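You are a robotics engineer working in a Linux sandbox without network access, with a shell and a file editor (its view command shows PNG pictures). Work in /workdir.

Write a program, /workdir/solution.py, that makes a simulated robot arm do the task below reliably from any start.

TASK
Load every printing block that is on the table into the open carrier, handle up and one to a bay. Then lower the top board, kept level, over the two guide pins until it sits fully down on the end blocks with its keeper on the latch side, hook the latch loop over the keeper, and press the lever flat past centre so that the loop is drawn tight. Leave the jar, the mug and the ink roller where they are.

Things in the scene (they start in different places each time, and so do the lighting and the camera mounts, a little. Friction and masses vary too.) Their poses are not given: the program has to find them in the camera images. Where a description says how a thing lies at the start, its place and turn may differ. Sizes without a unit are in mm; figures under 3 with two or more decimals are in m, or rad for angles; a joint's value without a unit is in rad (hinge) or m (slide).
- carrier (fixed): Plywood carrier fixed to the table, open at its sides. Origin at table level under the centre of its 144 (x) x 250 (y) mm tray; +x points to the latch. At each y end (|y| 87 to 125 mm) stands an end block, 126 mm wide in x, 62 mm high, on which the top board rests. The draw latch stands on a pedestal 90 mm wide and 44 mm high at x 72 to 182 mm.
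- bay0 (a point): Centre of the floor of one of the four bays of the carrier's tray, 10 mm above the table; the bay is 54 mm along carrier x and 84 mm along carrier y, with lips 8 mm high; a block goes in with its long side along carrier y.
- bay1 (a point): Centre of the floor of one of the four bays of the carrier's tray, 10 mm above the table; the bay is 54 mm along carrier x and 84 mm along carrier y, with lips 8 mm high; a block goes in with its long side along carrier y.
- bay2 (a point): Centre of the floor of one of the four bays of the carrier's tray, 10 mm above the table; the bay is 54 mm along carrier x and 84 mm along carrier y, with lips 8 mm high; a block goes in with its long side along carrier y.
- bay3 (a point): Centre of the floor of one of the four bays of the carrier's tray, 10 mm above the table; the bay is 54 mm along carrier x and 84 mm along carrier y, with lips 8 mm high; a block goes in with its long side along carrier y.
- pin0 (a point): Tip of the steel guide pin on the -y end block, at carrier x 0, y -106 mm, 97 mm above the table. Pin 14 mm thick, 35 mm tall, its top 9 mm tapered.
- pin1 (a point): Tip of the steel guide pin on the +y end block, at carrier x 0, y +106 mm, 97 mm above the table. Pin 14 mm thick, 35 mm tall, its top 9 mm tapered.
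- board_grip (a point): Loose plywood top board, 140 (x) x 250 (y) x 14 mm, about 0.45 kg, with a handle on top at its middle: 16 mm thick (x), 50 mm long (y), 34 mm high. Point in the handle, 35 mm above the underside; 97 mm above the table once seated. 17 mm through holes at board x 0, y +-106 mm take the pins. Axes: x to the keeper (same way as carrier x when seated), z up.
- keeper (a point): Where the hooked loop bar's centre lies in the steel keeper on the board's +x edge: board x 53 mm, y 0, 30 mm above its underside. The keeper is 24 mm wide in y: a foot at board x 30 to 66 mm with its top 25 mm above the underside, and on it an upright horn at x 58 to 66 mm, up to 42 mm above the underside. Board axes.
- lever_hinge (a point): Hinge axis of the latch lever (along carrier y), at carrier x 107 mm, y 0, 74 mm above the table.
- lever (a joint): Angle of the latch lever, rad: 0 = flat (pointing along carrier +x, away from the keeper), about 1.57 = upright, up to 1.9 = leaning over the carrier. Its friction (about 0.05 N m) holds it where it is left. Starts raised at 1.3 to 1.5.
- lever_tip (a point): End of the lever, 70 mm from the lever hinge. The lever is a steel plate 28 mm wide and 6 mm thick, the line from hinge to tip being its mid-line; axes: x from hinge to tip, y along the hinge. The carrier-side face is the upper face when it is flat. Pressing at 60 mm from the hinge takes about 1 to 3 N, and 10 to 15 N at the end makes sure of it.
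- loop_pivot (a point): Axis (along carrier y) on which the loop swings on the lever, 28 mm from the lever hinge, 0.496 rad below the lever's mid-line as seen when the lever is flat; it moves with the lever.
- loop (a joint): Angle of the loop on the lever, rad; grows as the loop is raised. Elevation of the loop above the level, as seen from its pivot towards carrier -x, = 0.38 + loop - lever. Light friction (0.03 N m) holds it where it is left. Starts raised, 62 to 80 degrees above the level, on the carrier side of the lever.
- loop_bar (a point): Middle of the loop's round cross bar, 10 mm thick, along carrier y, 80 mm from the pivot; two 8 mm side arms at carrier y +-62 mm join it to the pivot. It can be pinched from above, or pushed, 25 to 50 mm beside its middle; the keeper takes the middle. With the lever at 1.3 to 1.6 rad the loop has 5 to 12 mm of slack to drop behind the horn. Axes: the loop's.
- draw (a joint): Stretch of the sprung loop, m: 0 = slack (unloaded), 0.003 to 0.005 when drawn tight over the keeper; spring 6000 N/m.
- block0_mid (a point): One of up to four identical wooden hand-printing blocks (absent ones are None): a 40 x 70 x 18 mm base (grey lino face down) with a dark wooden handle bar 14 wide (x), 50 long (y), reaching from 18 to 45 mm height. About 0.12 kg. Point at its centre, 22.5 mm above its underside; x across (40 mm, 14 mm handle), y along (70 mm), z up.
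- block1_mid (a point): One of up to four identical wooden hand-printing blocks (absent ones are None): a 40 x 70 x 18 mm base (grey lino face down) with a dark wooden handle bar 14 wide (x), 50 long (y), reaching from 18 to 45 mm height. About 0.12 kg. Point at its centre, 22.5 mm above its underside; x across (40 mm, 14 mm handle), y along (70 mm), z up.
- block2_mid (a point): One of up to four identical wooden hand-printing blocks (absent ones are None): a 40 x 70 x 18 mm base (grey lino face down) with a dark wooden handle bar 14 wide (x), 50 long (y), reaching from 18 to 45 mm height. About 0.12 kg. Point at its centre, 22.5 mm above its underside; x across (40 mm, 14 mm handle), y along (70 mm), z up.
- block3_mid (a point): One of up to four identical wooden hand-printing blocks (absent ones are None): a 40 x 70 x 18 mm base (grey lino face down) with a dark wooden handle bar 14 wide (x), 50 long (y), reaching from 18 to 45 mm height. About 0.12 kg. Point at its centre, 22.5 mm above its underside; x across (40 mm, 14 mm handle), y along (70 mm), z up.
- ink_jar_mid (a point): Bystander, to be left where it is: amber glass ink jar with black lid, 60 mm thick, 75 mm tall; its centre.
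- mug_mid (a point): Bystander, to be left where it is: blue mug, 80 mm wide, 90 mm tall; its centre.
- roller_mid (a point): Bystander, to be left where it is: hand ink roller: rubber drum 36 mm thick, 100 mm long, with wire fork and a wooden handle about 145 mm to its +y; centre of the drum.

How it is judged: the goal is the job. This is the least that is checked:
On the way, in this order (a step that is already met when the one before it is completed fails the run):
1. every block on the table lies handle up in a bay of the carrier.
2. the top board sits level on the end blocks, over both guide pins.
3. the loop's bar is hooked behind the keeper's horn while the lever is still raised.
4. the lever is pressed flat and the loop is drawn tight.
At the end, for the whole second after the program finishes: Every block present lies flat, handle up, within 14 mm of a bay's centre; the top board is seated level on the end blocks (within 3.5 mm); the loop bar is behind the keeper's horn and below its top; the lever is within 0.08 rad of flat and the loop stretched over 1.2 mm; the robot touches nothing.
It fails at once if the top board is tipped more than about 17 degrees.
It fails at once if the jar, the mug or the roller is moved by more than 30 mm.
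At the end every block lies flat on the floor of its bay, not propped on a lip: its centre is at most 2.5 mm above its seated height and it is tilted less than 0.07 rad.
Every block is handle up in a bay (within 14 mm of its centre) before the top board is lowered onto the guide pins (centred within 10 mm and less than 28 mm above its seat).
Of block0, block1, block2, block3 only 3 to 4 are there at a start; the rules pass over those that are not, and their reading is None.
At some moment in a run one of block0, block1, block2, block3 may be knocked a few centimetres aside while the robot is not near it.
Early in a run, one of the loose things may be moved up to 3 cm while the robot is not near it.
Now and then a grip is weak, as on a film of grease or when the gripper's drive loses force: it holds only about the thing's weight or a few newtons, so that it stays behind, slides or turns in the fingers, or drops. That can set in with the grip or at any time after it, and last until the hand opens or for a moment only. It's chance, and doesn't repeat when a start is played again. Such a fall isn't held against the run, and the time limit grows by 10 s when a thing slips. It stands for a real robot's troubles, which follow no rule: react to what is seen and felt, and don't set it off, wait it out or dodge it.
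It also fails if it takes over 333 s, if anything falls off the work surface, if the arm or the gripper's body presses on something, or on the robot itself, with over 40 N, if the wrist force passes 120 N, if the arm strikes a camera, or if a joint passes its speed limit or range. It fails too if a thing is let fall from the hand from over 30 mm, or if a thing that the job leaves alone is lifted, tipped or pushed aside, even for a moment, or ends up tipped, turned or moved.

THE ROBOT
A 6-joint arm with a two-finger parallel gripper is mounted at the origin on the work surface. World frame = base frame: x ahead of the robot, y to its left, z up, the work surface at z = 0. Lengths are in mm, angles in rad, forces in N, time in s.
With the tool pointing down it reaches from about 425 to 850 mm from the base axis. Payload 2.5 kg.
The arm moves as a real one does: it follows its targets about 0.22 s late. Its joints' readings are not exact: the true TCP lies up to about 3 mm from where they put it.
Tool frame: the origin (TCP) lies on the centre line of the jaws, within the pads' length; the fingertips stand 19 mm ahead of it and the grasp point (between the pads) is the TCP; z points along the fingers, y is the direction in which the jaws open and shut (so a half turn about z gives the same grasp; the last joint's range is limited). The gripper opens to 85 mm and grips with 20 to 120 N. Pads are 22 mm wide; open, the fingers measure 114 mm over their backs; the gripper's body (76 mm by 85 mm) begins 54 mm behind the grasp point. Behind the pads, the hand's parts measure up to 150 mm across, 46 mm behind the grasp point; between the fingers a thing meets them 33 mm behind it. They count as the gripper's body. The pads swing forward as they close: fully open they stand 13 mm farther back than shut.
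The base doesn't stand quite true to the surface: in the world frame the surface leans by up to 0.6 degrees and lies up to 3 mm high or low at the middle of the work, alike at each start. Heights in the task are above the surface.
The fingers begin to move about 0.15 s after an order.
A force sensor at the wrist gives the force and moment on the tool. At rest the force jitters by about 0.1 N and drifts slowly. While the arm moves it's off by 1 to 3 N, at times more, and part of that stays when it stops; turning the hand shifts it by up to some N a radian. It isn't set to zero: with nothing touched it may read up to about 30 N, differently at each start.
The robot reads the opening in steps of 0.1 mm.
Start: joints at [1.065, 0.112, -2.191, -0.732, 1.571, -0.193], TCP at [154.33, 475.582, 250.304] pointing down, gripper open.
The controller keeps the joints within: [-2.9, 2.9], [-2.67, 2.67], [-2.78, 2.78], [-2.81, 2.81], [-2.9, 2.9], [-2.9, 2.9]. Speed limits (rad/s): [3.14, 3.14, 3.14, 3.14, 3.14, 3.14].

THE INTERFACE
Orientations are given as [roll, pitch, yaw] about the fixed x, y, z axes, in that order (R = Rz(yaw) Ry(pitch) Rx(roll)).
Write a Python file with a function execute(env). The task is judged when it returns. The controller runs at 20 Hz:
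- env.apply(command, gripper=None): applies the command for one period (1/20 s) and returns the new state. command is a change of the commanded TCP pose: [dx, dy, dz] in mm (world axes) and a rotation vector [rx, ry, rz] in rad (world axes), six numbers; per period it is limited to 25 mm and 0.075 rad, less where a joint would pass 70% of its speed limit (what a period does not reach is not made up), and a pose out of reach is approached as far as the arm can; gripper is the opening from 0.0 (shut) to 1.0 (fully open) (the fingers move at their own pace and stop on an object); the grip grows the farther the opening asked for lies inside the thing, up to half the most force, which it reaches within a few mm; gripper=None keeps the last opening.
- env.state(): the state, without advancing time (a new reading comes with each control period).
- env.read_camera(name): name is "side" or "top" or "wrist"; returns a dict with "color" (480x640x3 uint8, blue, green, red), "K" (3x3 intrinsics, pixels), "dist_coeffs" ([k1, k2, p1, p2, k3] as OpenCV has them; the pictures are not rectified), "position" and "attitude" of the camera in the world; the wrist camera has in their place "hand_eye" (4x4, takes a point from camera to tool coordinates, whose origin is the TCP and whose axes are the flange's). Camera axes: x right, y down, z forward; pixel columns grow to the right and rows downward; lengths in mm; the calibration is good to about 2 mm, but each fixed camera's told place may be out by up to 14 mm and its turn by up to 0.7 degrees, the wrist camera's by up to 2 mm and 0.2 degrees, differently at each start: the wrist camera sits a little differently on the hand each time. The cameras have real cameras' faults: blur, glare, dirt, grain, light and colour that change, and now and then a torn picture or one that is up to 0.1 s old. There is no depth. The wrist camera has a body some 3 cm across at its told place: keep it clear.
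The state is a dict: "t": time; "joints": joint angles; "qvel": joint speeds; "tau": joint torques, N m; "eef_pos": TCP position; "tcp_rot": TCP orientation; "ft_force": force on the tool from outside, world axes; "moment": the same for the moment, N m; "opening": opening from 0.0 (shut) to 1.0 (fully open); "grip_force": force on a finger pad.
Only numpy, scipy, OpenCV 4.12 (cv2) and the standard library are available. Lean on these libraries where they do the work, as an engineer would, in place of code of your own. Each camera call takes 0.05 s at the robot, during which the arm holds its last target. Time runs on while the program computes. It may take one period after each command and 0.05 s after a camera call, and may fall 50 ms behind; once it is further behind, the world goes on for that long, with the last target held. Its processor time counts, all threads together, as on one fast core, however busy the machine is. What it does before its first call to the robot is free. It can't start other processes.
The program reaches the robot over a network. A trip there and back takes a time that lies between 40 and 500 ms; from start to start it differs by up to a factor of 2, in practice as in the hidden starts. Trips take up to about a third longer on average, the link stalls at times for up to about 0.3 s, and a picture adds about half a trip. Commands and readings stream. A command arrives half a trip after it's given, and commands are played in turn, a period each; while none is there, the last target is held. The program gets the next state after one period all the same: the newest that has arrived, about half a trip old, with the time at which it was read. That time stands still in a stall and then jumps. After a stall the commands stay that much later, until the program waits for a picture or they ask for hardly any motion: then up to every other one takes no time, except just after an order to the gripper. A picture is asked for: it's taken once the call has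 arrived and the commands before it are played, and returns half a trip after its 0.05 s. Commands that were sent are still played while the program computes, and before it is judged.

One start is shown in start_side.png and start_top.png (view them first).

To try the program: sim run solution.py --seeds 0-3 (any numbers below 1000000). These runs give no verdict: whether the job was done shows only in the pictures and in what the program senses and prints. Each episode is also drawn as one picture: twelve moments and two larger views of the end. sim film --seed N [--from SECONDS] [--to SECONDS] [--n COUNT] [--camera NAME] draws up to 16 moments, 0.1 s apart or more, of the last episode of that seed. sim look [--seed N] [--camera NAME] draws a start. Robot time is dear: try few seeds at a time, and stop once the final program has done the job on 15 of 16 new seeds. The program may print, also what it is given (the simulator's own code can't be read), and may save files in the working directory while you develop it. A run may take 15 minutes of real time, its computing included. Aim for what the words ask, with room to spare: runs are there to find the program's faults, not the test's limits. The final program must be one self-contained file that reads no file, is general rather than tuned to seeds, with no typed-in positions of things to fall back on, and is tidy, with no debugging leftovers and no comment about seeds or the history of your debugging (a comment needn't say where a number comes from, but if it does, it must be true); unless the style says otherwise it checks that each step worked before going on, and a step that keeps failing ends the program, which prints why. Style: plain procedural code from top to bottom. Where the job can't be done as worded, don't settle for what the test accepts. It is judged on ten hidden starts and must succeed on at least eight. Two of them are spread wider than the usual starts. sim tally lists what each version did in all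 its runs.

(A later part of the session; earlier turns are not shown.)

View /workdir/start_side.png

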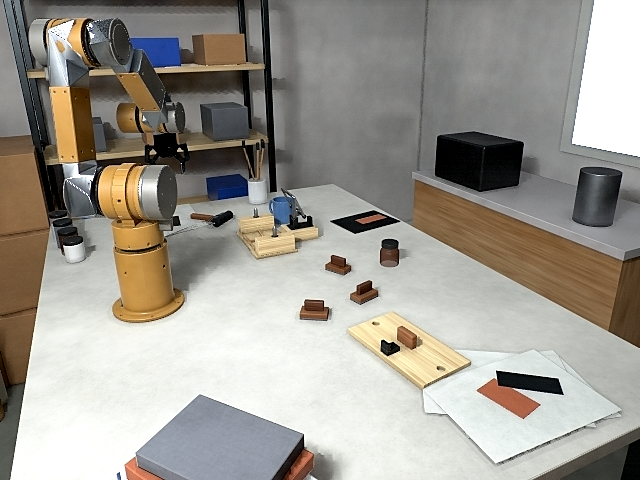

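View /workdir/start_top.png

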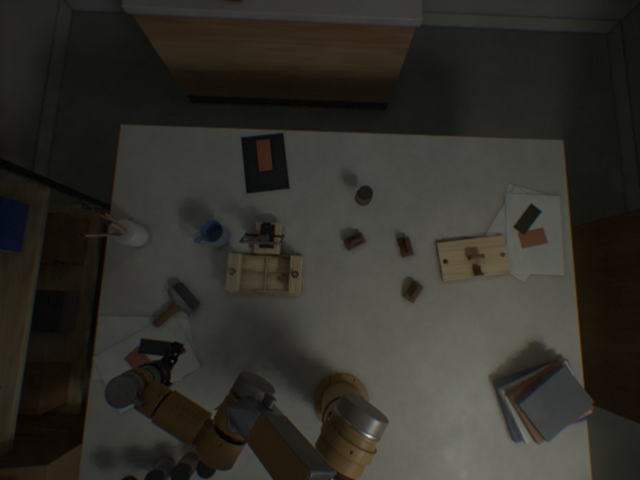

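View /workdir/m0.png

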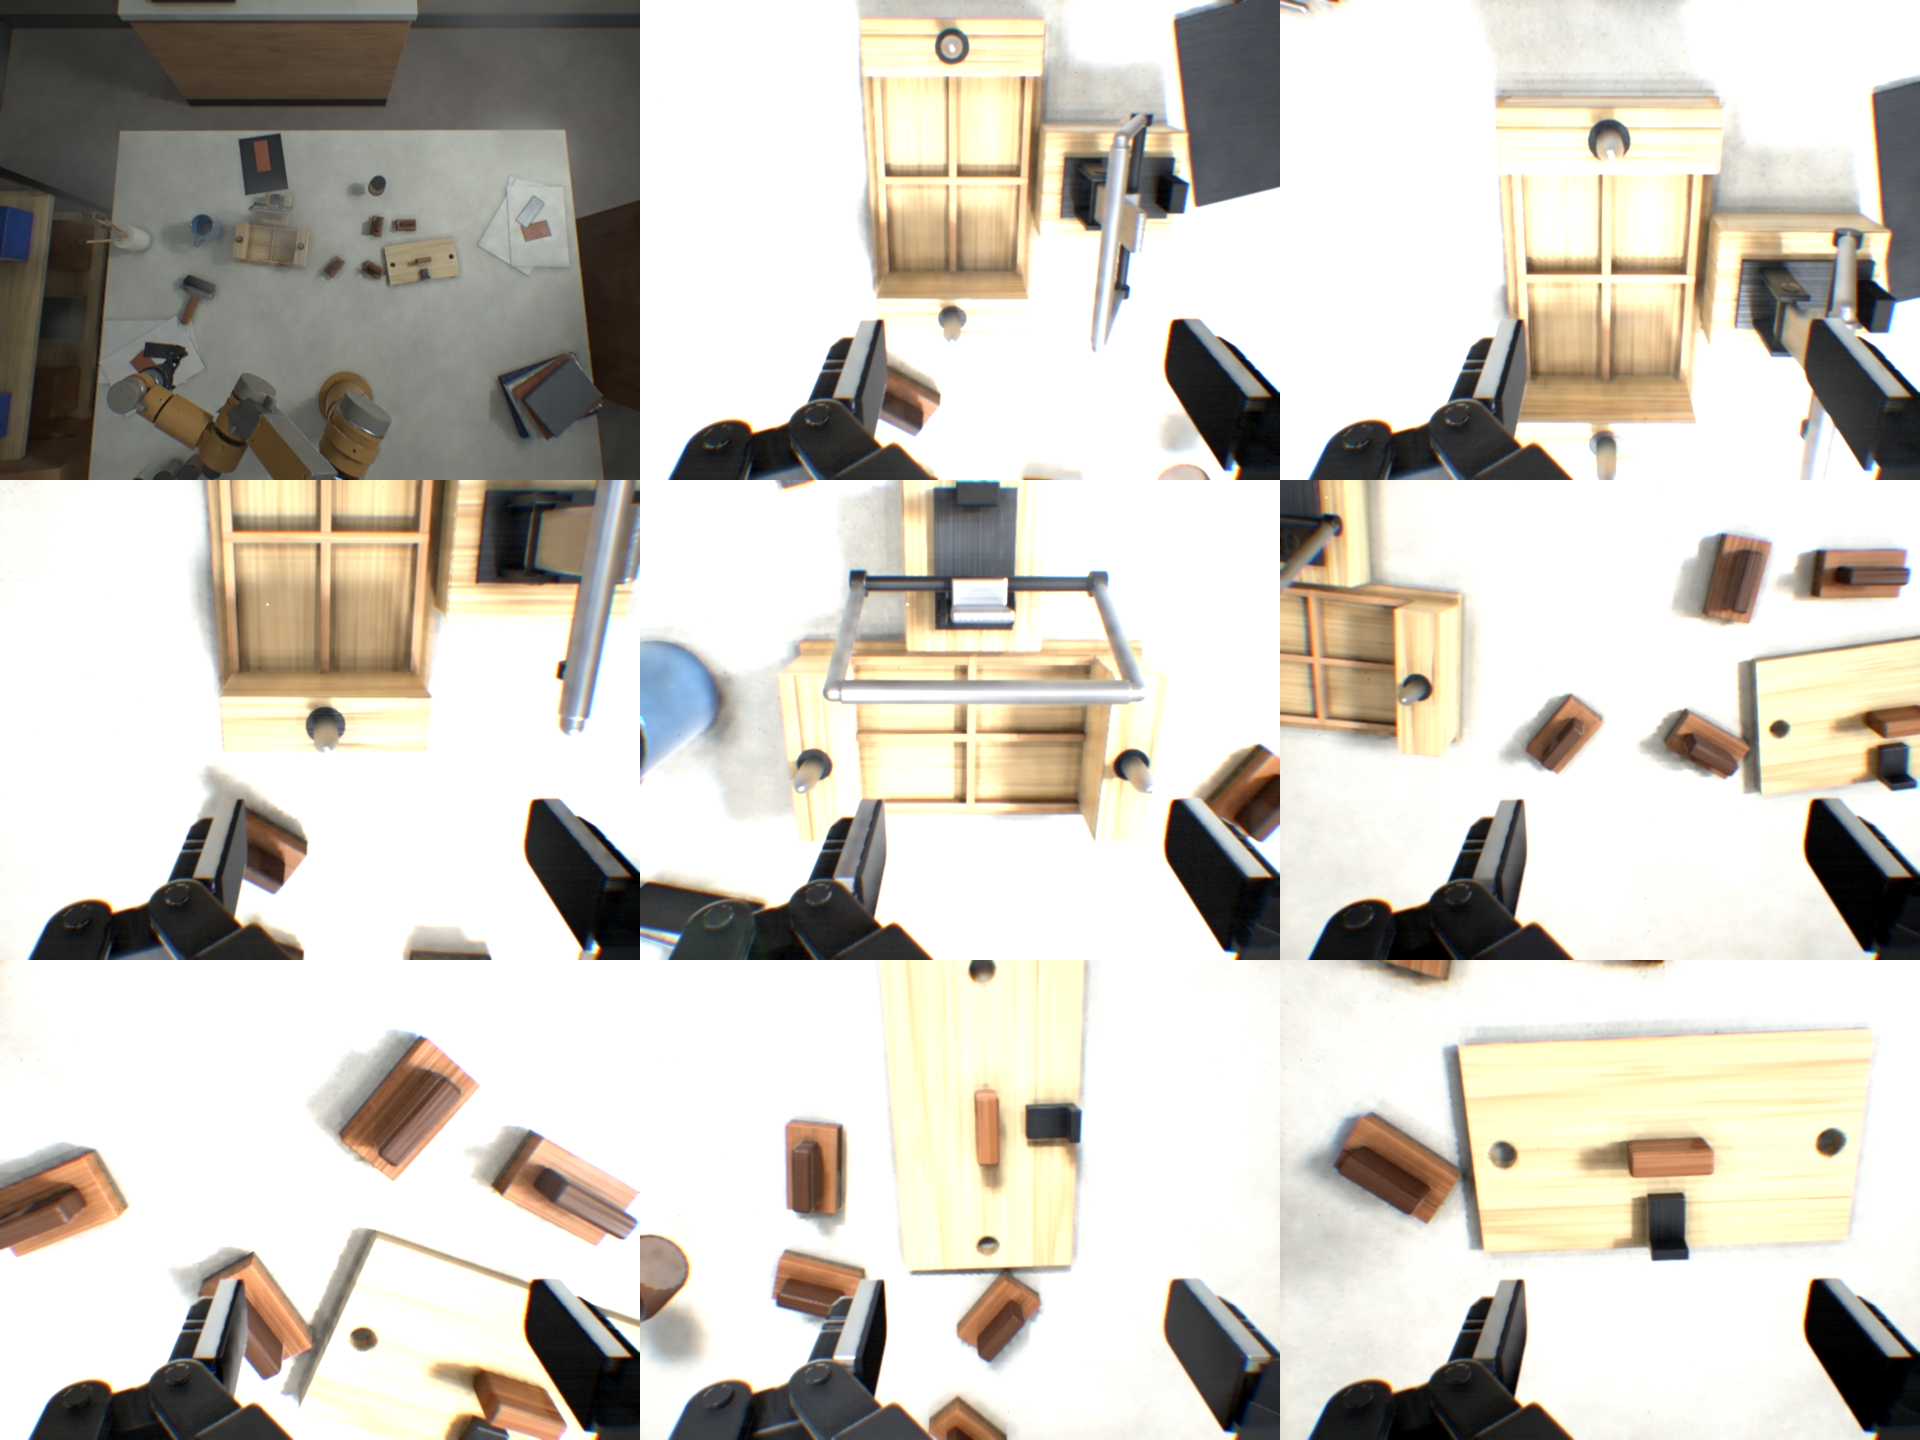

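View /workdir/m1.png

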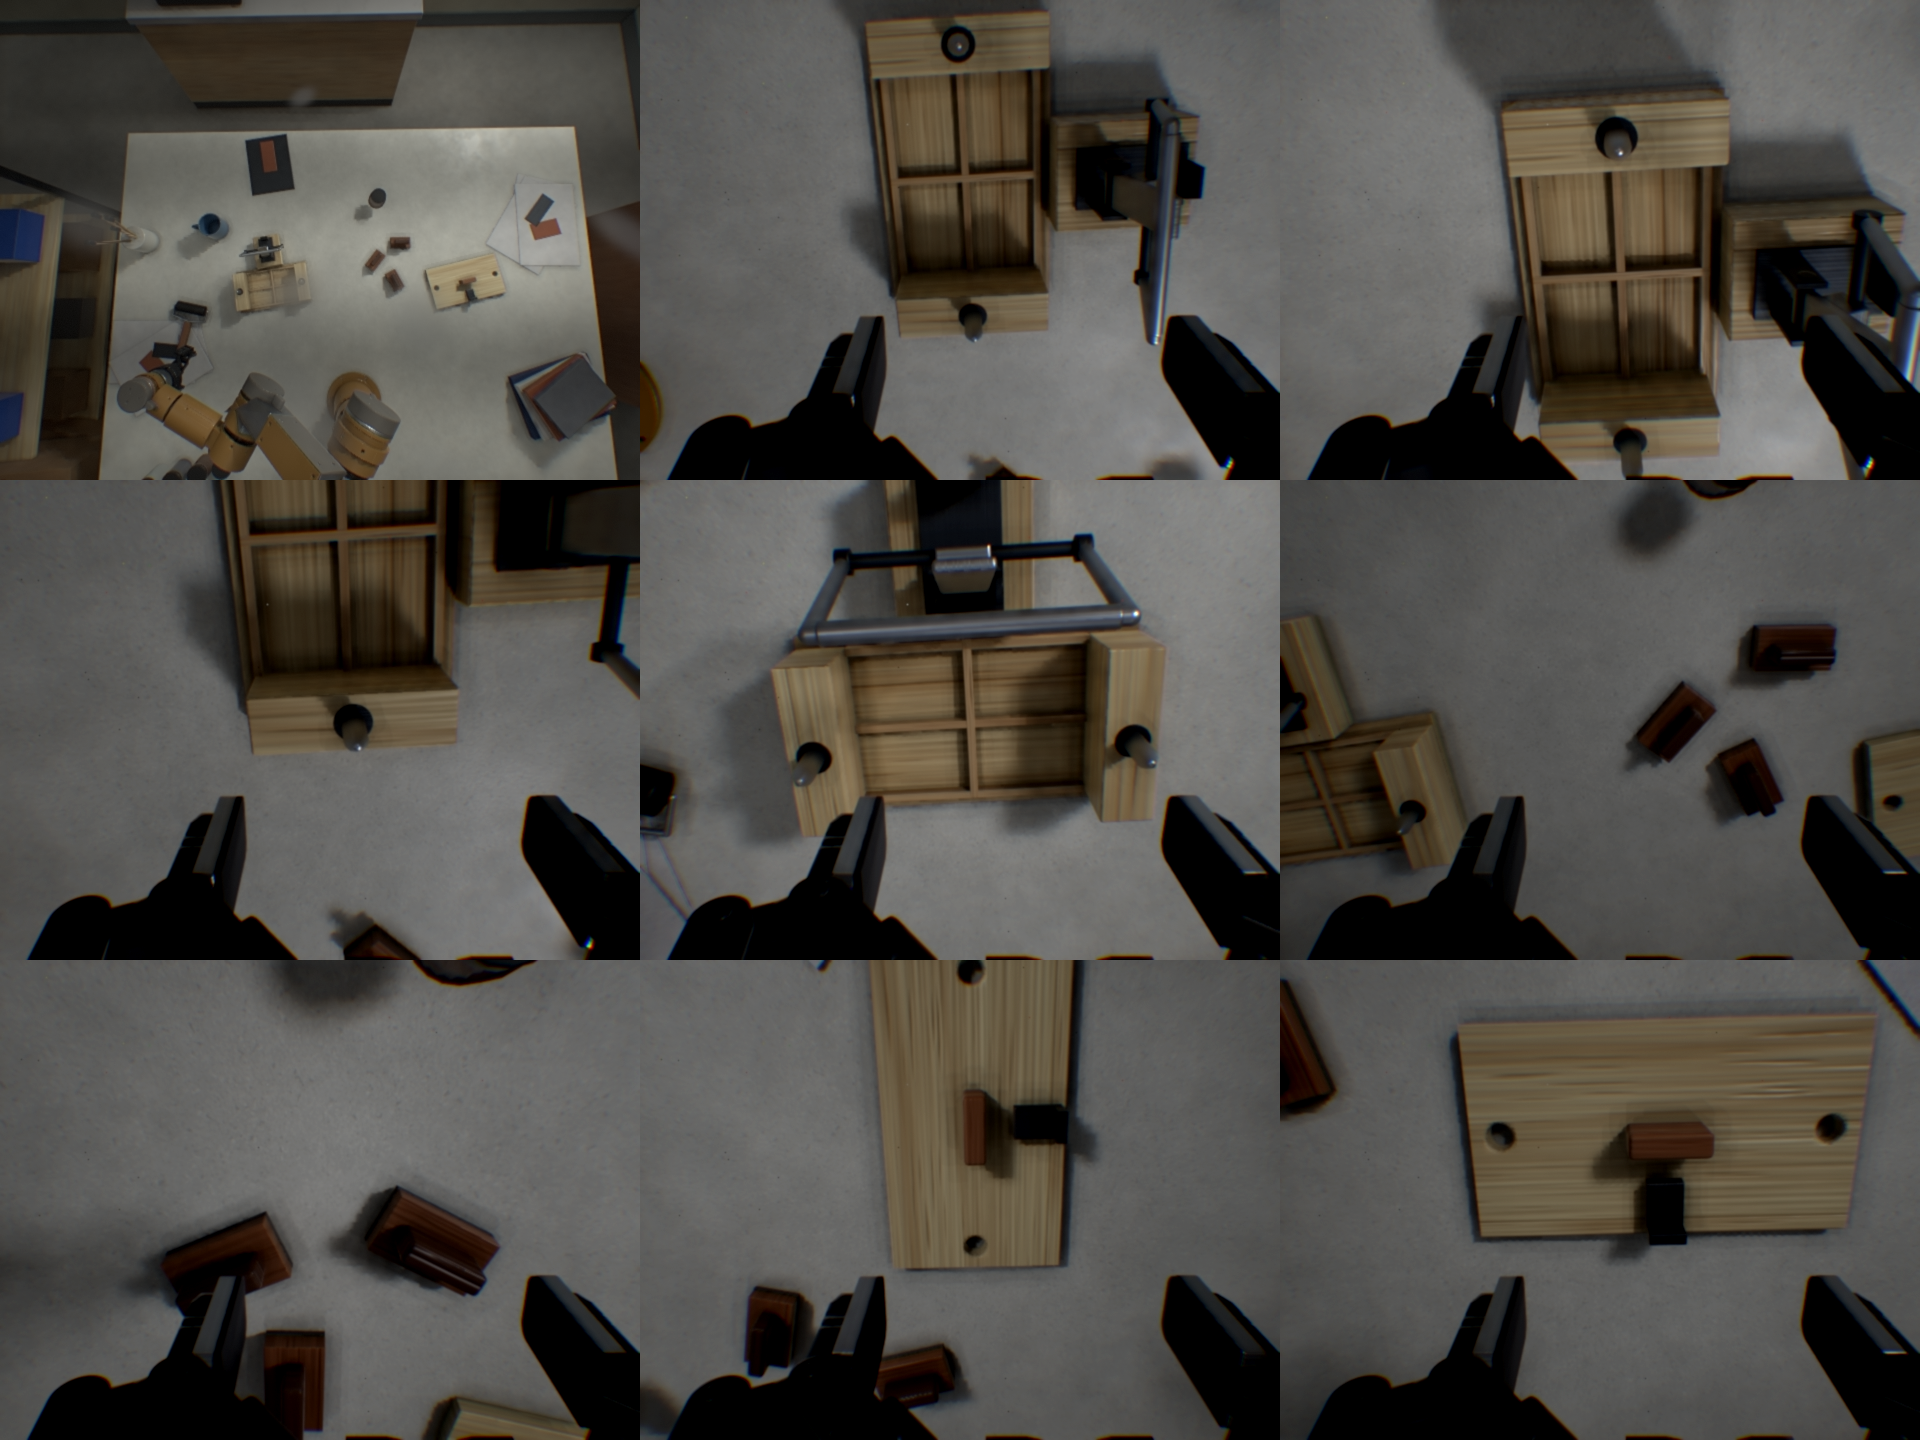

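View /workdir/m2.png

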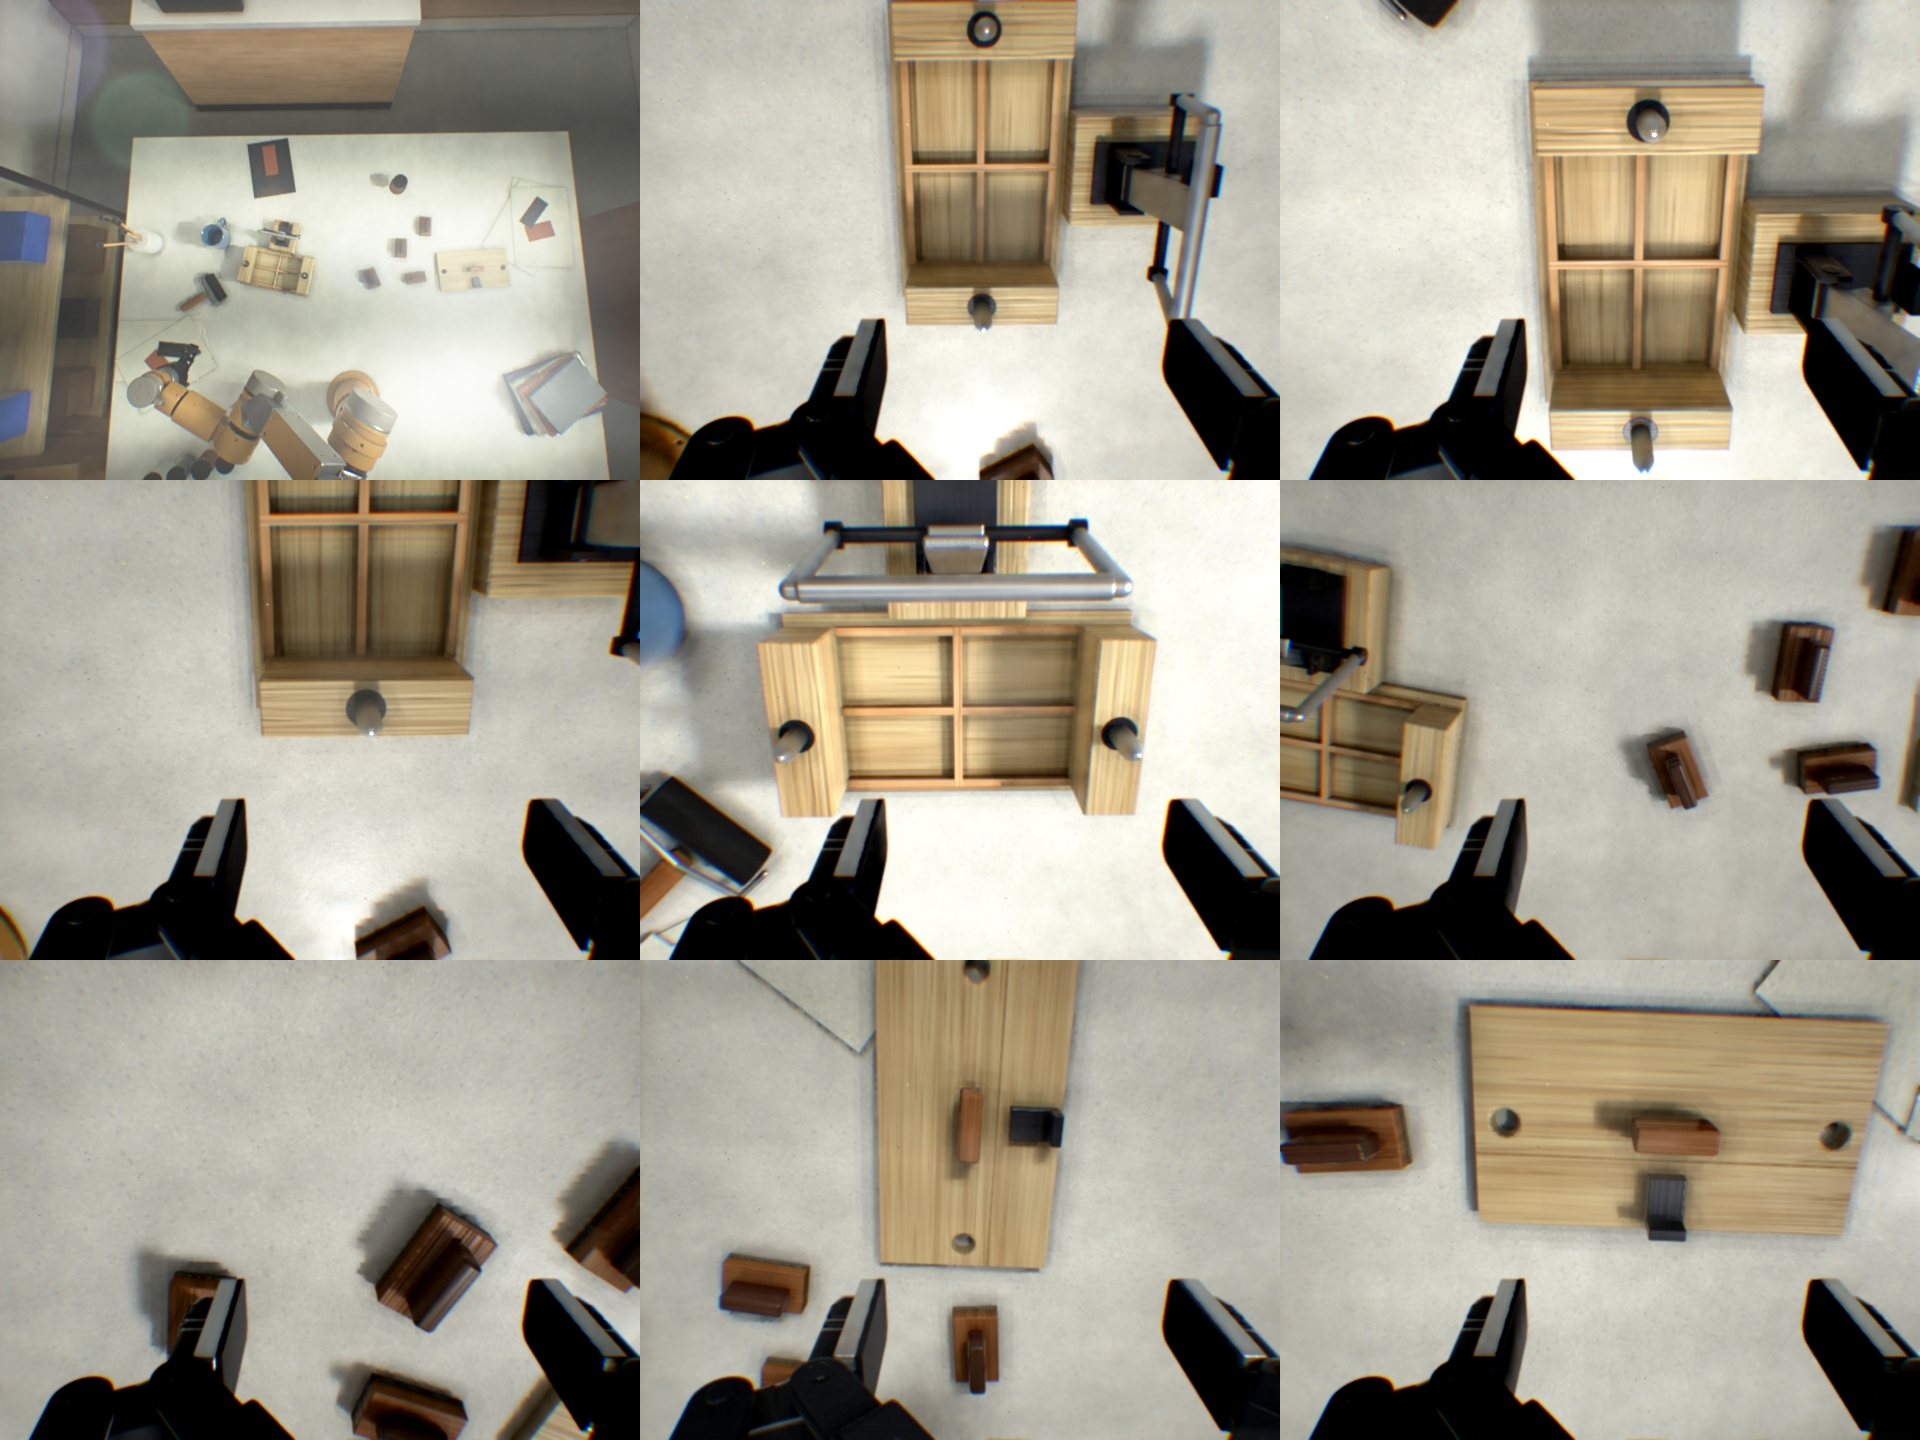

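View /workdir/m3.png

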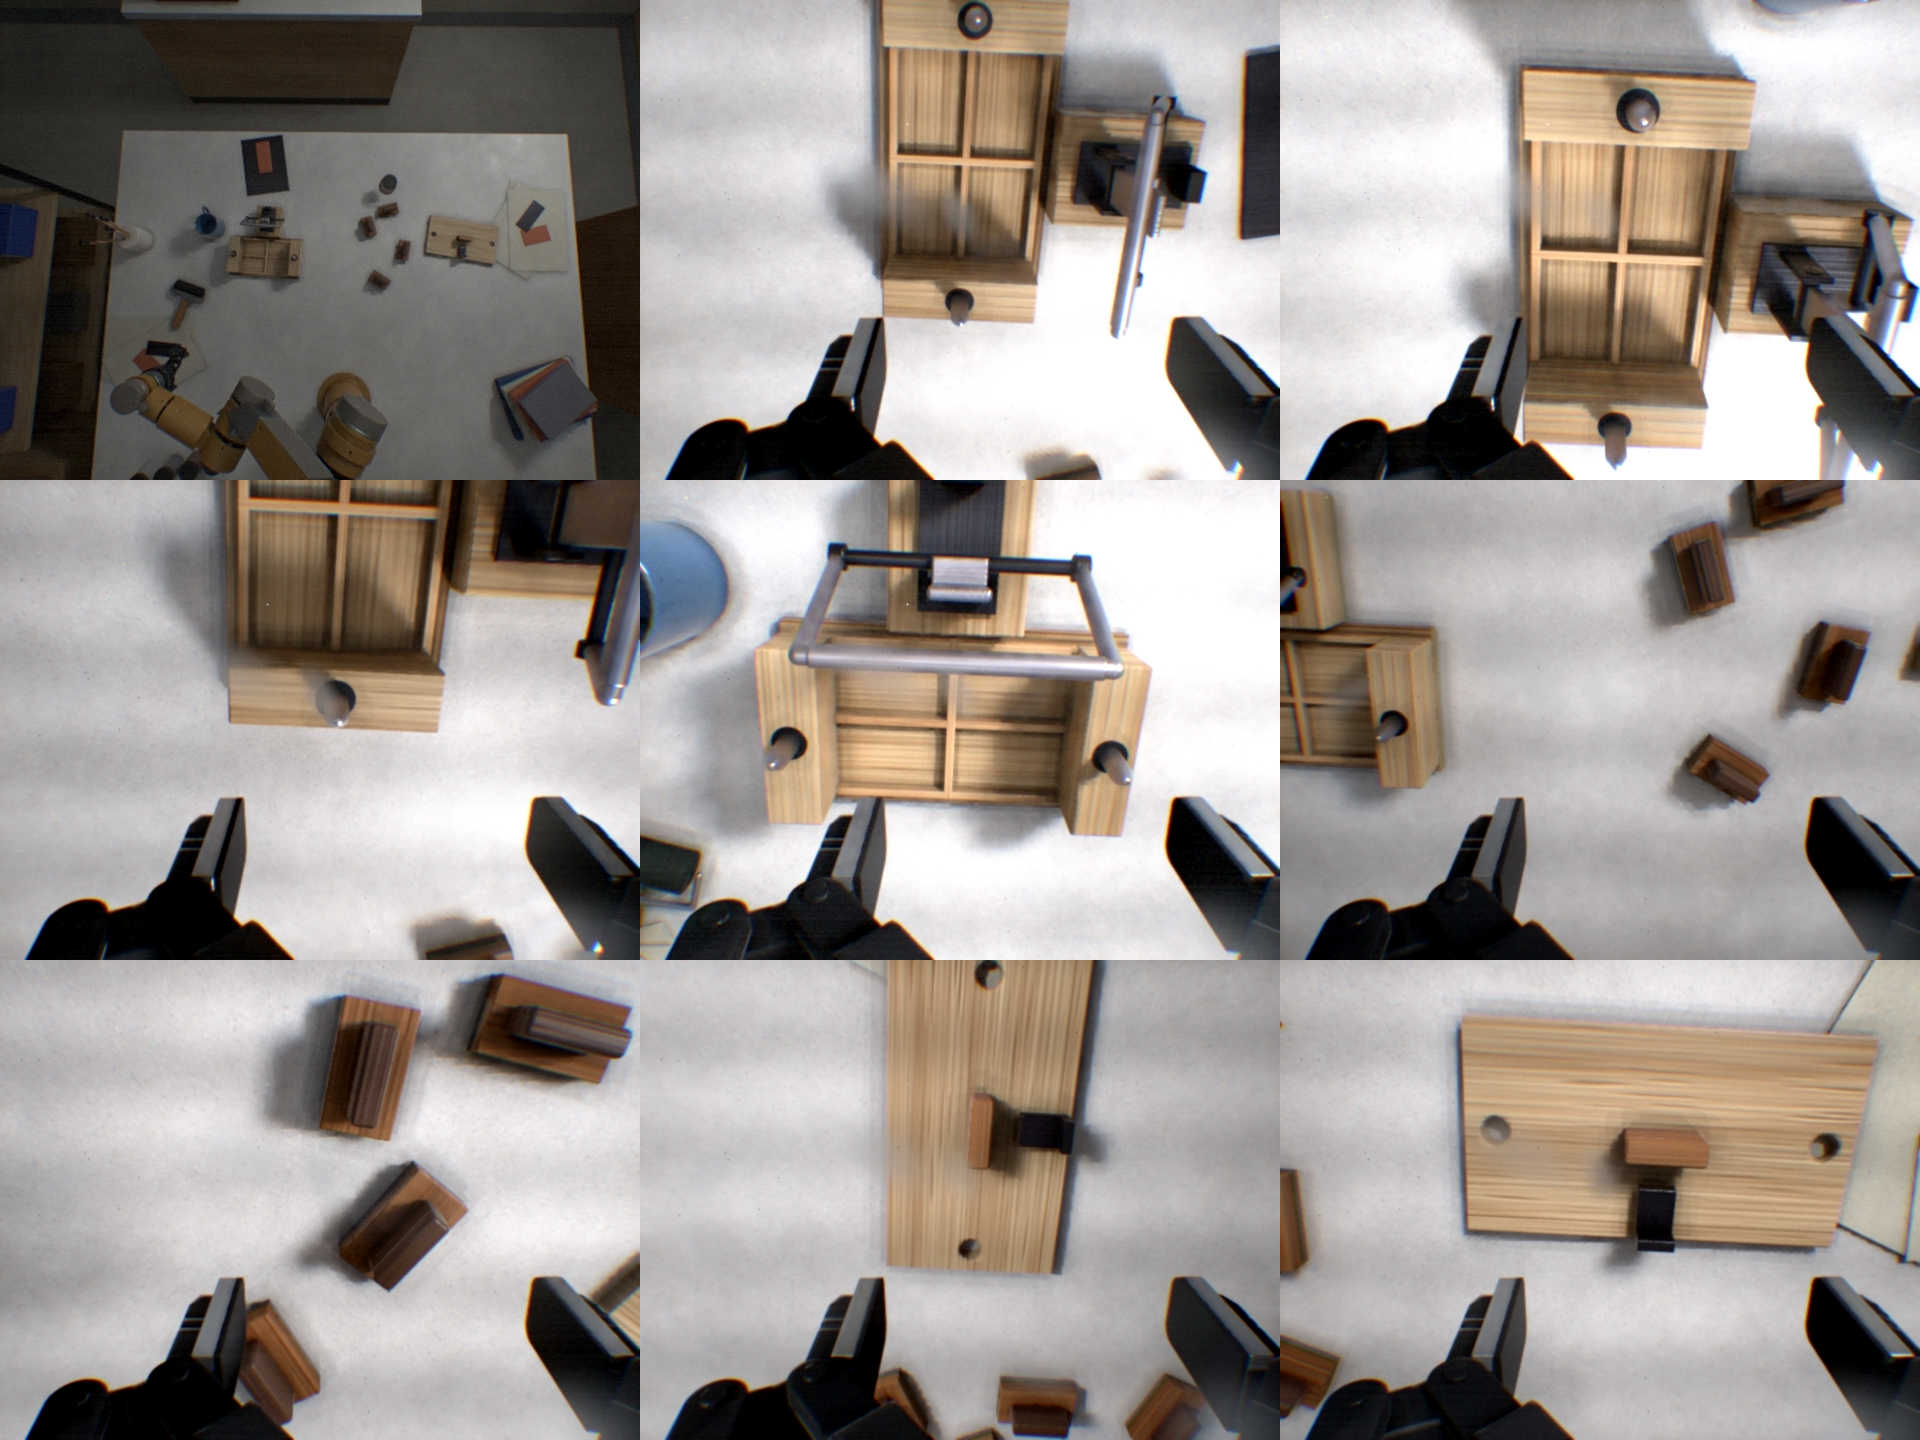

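```bash
cd /workdir; cat > vis.py <<'E'

def box_edges(box, spacing):
    lo, hi = np.reshape(box, (3, 2)).T
    points, tangents = [], []
    for axis in range(3):
        a, b = (axis + 1) % 3, (axis + 2) % 3
        n = int((hi[axis] - lo[axis]) / spacing)
        for u in lo[a], hi[a]:
            for v in lo[b], hi[b]:
                p = np.zeros((n, 3))
                p[:, axis] = np.linspace(lo[axis], hi[axis], n + 2)[1:-1]
                p[:, a], p[:, b] = u, v
                points.append(p)
                tangents.append(np.tile(np.eye(3)[axis], (n, 1)))
    return np.hstack([np.vstack(points), np.vstack(tangents)])

def ring_edges(x, y, z, radius, n=40):
    a = np.arange(n) * 2 * np.pi / n
    c, s, o = np.cos(a), np.sin(a), np.zeros(n)
    return np.column_stack([x + radius * c, y + radius * s, z + o, -s, c, o])

def make_model(boxes, spacing, rings=(), hiders=()):
    edges = [box_edges(b, spacing) for b in boxes] + [ring_edges(*r) for r in rings]
    return {"edges": np.vstack(edges), "solids": np.array([*boxes, *hiders], float)}

PINS = [(-7, 7, y - 7, y + 7, 62, 97) for y in (-106, 106)]
CARRIER = make_model([(-72, 72, -125, 125, 0, 10), (-63, 63, 87, 125, 10, 62), (-63, 63, -125, -87, 10, 62),
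                      (72, 182, -45, 45, 0, 44), (-3, 3, -87, 87, 10, 18), (-57, 57, -3, 3, 10, 18)], 8,
                     [(0, y, 62.5, 12) for y in (-106, 106)], PINS + [(90, 180, -25, 25, 44, 80)])
BOARD = make_model([(-70, 70, -125, 125, 0, 14), (-8, 8, -25, 25, 14, 48), (30, 66, -12, 12, 14, 25), (58, 66, -12, 12, 25, 42)], 5,
                   [(0, y, 14, 8.5) for y in (-106, 106)])
BLOCK = make_model([(-20, 20, -35, 35, 0, 18), (-7, 7, -25, 25, 18, 45)], 3)

def hidden(eye, points, T, solids):
    inverse = np.linalg.inv(T)
    p = place(inverse, points)[:, None]
    d = place(inverse, eye) - p
    d[np.abs(d) < 1e-6] = 1e-6
    solids = np.asarray(solids, float)
    t0, t1 = (solids[:, 0::2] + 0.2 - p) / d, (solids[:, 1::2] - 0.2 - p) / d
    enter, leave = np.minimum(t0, t1).max(-1), np.maximum(t0, t1).min(-1)
    return ((enter < leave) & (leave > 0)).any(1)

def in_sight(view, points, others=()):
    eye, uv = view["T"][:3, 3], project(view, points)
    seen = np.all((uv > 6) & (uv < (634, 474)), axis=1)
    gap, tip = 42.5 * view["opening"] - 2, 21 - 13 * view["opening"] ** 2
    hand = [(-14, 14, gap, gap + 19, -35, tip), (-14, 14, -gap - 19, -gap, -35, tip), (-21, 21, -78, 78, -100, -24)]
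    for T, solids in [(view["tool"], hand), *others]:
        seen &= ~hidden(eye, points, T, solids)
    return seen

def visible_edges(view, model, T, others=()):
    edges = model["edges"]
    return edges[in_sight(view, place(T, edges[:, :3]), [(T, model["solids"]), *others])]

def image_edges(view, edges, T):
    uv = project(view, place(T, edges[:, :3]))
    along = project(view, place(T, edges[:, :3] + edges[:, 3:])) - uv
    return uv, along[:, ::-1] * (1, -1) / (np.linalg.norm(along, axis=1, keepdims=True) + 1e-9)

def gradients(view, blur):
    if blur not in view:
        b, g, r = cv2.split(cv2.GaussianBlur(view["image"], (0, 0), blur))
        level = (b + g + r) / 3 + 0.35 * np.median(g[:300:4, ::4])
        f = cv2.merge([np.log(level), 1.2 * (r - b) / level])
        view[blur] = np.dstack([cv2.Sobel(f, -1, 1, 0), cv2.Sobel(f, -1, 0, 1)]) * (np.hypot(blur, 1.2) / 8)
    return view[blur]

def contrast(view, blur, uv, normals):
    g = cv2.remap(gradients(view, blur), uv.astype(np.float32), None, cv2.INTER_LINEAR)
    nx, ny = normals[..., :1], normals[..., 1:]
    across = np.linalg.norm(g[..., :2] * nx + g[..., 2:] * ny, axis=-1)
    along = np.linalg.norm(g[..., :2] * ny - g[..., 2:] * nx, axis=-1)
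    return np.maximum(across - along, 0)

def search(view, model, T, reach, turn, others=()):
    edges = visible_edges(view, model, T, others)
    edges = edges[::len(edges) // 150 + 1]
    if len(edges) < 20:
        return T
    grid = np.arange(-reach, reach + 1, 2.0)
    shifts = np.array([(x, y, 0) for x in grid for y in grid])
    best = -1, T
    for angle in turn:
        turned = T @ pose(0, 0, 0, angle)
        uv = project(view, place(turned, edges[:, :3]) + shifts[:, None])
        score = np.tanh(contrast(view, 2.0, uv, image_edges(view, edges, turned)[1]) / 0.08).mean(1)
        if score.max() > best[0]:
            best = score.max(), pose(*shifts[score.argmax()]) @ turned
    return best[1]

def nearest_edges(view, uv, normals, reach):
    offsets = np.arange(-reach, reach + 0.1, 0.5)
    c = contrast(view, 1.0, uv[:, None] + offsets[:, None] * normals[:, None], normals[:, None])
    peaks = (c[:, 1:-1] >= c[:, :-2]) & (c[:, 1:-1] > c[:, 2:])
    k = np.argmax(peaks * c[:, 1:-1] * np.exp(-(offsets[1:-1] / reach) ** 2), axis=1) + 1
    left, mid, right = (c[np.arange(len(c)), k + i] for i in (-1, 0, 1))
    fine = np.clip(0.25 * (right - left) / np.maximum(2 * mid - left - right, 1e-6), -0.25, 0.25)
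    return offsets[k] + fine, np.tanh(mid / 0.08) * peaks.any(1)

def fit(views, model, T, spread, others=(), reaches=(7, 5, 3, 3)):
    def moved(x):
        return T @ pose(*(x * spread))
    x, support = np.zeros(6), 0.0
    spread = np.asarray(spread, float)
    for reach in reaches:
        matches = []
        for view in views:
            edges = visible_edges(view, model, moved(x), others)
            if len(edges) >= 20:
                uv, normals = image_edges(view, edges, moved(x))
                offset, weight = nearest_edges(view, uv, normals, reach)
                matches.append((view, edges[:, :3], uv + offset[:, None] * normals, normals, weight))
        if not matches:
            return T, 0.0
        def misses(x):
            M = moved(x)
            return np.concatenate([((project(v, place(M, p)) - uv) * n).sum(1) for v, p, uv, n, _ in matches])
        weights = np.concatenate([m[4] for m in matches])
        def residuals(x):
            r = misses(x)
            return np.r_[np.sign(r) * np.sqrt(weights * np.log1p((r * 3 / reach) ** 2)), 2 * x]
        x = least_squares(residuals, x, max_nfev=8, ftol=1e-3).x
        support = np.mean(weights * (np.abs(misses(x)) < 1.5))
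    return moved(x), support
E
cat > t3.py <<'E'
exec(open('base.py').read()+open('vis.py').read())
import pickle,glob,time
np.set_printoptions(precision=2,suppress=True)
def draw(v,items,s=1):
    im=cv2.resize(v['image'].astype(np.uint8),None,fx=s,fy=s,interpolation=cv2.INTER_CUBIC)
    for m,T in items:
        e=visible_edges(v,m,T)
        for u in project(v,place(T,e[:,:3])): cv2.circle(im,tuple(((u+.5)*s).astype(int).tolist()),1,(0,255,0),-1)
    return im
def desc(T): return np.r_[T[:3,3],np.degrees(Rotation.from_matrix(T[:3,:3]).as_euler('xyz')[::-1])]
if __name__=='__main__':
  o=[]
  for f in sorted(glob.glob('d/p2*')):
    V,C,B=pickle.load(open(f,'rb'))
    for v in V:v['image']=v['image'].astype(np.float32)
    print(f,desc(C),desc(B))
    for m,T0,idx in (CARRIER,C,(1,2,3,4)),(BOARD,B,(7,8)):
      for i in idx:
        t=time.time();T=search(V[i],m,T0,36,np.arange(-.1,.11,.025));t1=time.time()
        T,s=fit([V[i]],m,T,(10,10,5,.1,.003,.003));print(i,desc(T),round(s,2),round(t1-t,2),round(time.time()-t1,2))
        if i in(1,4,8):o.append(draw(V[i],[(m,T)]))
      T,s=fit([V[i] for i in idx],m,T,(10,10,5,.1,.01,.01));print('all',desc(T),s)
  cv2.imwrite('m.png',np.vstack([np.hstack(o[i*3:i*3+3]) for i in range(4)]))
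E
python3 t3.py
```

View /workdir/m.png

```text
d/p2_2220534.pkl [540. 265.   0.  -6.   0.   0.] [ 475. -275.    0. -174.    0.    0.]
1 [533.97 252.99   5.49  -6.12  -0.    -0.02] 0.65 0.25 0.04
2 [534.06 253.29   3.03  -6.26  -0.01  -0.04] 0.68 0.19 0.04
3 [532.78 252.49   4.04  -6.02  -0.     0.03] 0.61 0.21 0.04
4 [532.7  255.85   5.11  -6.21  -0.03   0.04] 0.5 0.24 0.04
all [533.76 254.25   7.16  -6.24  -0.09   0.32] 0.4832880024587114
7 [ 475.3  -277.74    6.14 -171.77   -0.05    0.03] 0.65 0.27 0.04
8 [ 472.25 -278.01    3.54 -171.7    -0.16   -0.05] 0.69 0.24 0.04
all [ 472.7  -278.26    4.95 -171.85   -0.75   -0.35] 0.4920363832346964
d/p2_2220775.pkl [380. 285.   0.   6.   0.   0.] [ 390. -400.    0. -168.    0.    0.]
1 [386.82 274.88   5.07   9.35  -0.01  -0.04] 0.76 0.23 0.03
2 [386.86 274.96   2.32   9.17  -0.05  -0.01] 0.72 0.18 0.03
3 [385.28 274.13   3.48   9.6   -0.     0.01] 0.65 0.2 0.03
4 [385.1  276.09   3.5    9.27  -0.16   0.05] 0.66 0.22 0.04
all [386.42 275.68   5.41   9.18  -0.36   0.23] 0.5867689165815821
7 [ 398.69 -400.51    4.16 -166.49    0.     -0.01] 0.78 0.24 0.03
8 [ 397.84 -400.33    3.39 -166.54   -0.1    -0.03] 0.77 0.23 0.03
all [ 398.08 -400.34    3.63 -166.48   -0.51   -0.03] 0.7592112043290415
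d/p2_2220781.pkl [430. 270.   0. -12.   0.   0.] [ 430. -440.    0. -174.    0.    0.]
1 [447.88 264.54   4.53 -11.49  -0.05  -0.06] 0.58 0.23 0.03
2 [447.71 264.68   2.4  -11.47  -0.02  -0.  ] 0.71 0.18 0.03
3 [446.41 264.7    1.93 -11.37  -0.03   0.02] 0.67 0.2 0.03
4 [444.52 266.99   4.59 -11.45  -0.08   0.05] 0.63 0.22 0.04
all [447.2  265.94   7.78 -11.63  -0.6    0.24] 0.42342741944408163
7 [ 441.86 -441.51    2.2  -176.2    -0.06    0.05] 0.73 0.23 0.03
8 [ 441.11 -444.49    3.53 -176.34   -0.04   -0.05] 0.72 0.22 0.03
all [ 441.33 -444.31    4.11 -176.38   -0.25   -0.29] 0.6242281012694657
d/p2_2220792.pkl [490. 275.   0.   0.   0.   0.] [ 560. -430.    0.  174.    0.    0.]
1 [496.04 278.37   4.7   -2.73  -0.01   0.  ] 0.67 0.23 0.03
2 [496.42 278.58   3.01  -2.73  -0.01  -0.17] 0.74 0.18 0.03
3 [494.88 279.35   3.82  -2.73  -0.02   0.03] 0.66 0.19 0.03
4 [493.79 280.64   3.34  -2.65  -0.01   0.03] 0.43 0.22 0.03
all [495.6  279.42   6.4   -2.95  -0.16  -0.33] 0.5522292091438014
7 [ 563.99 -429.64    3.28  170.93   -0.04    0.02] 0.67 0.26 0.03
8 [ 563.56 -429.26    4.18  171.18   -0.06    0.04] 0.59 0.23 0.03
all [ 563.62 -429.57    3.81  171.1    -0.51    0.18] 0.6108057601793647
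```

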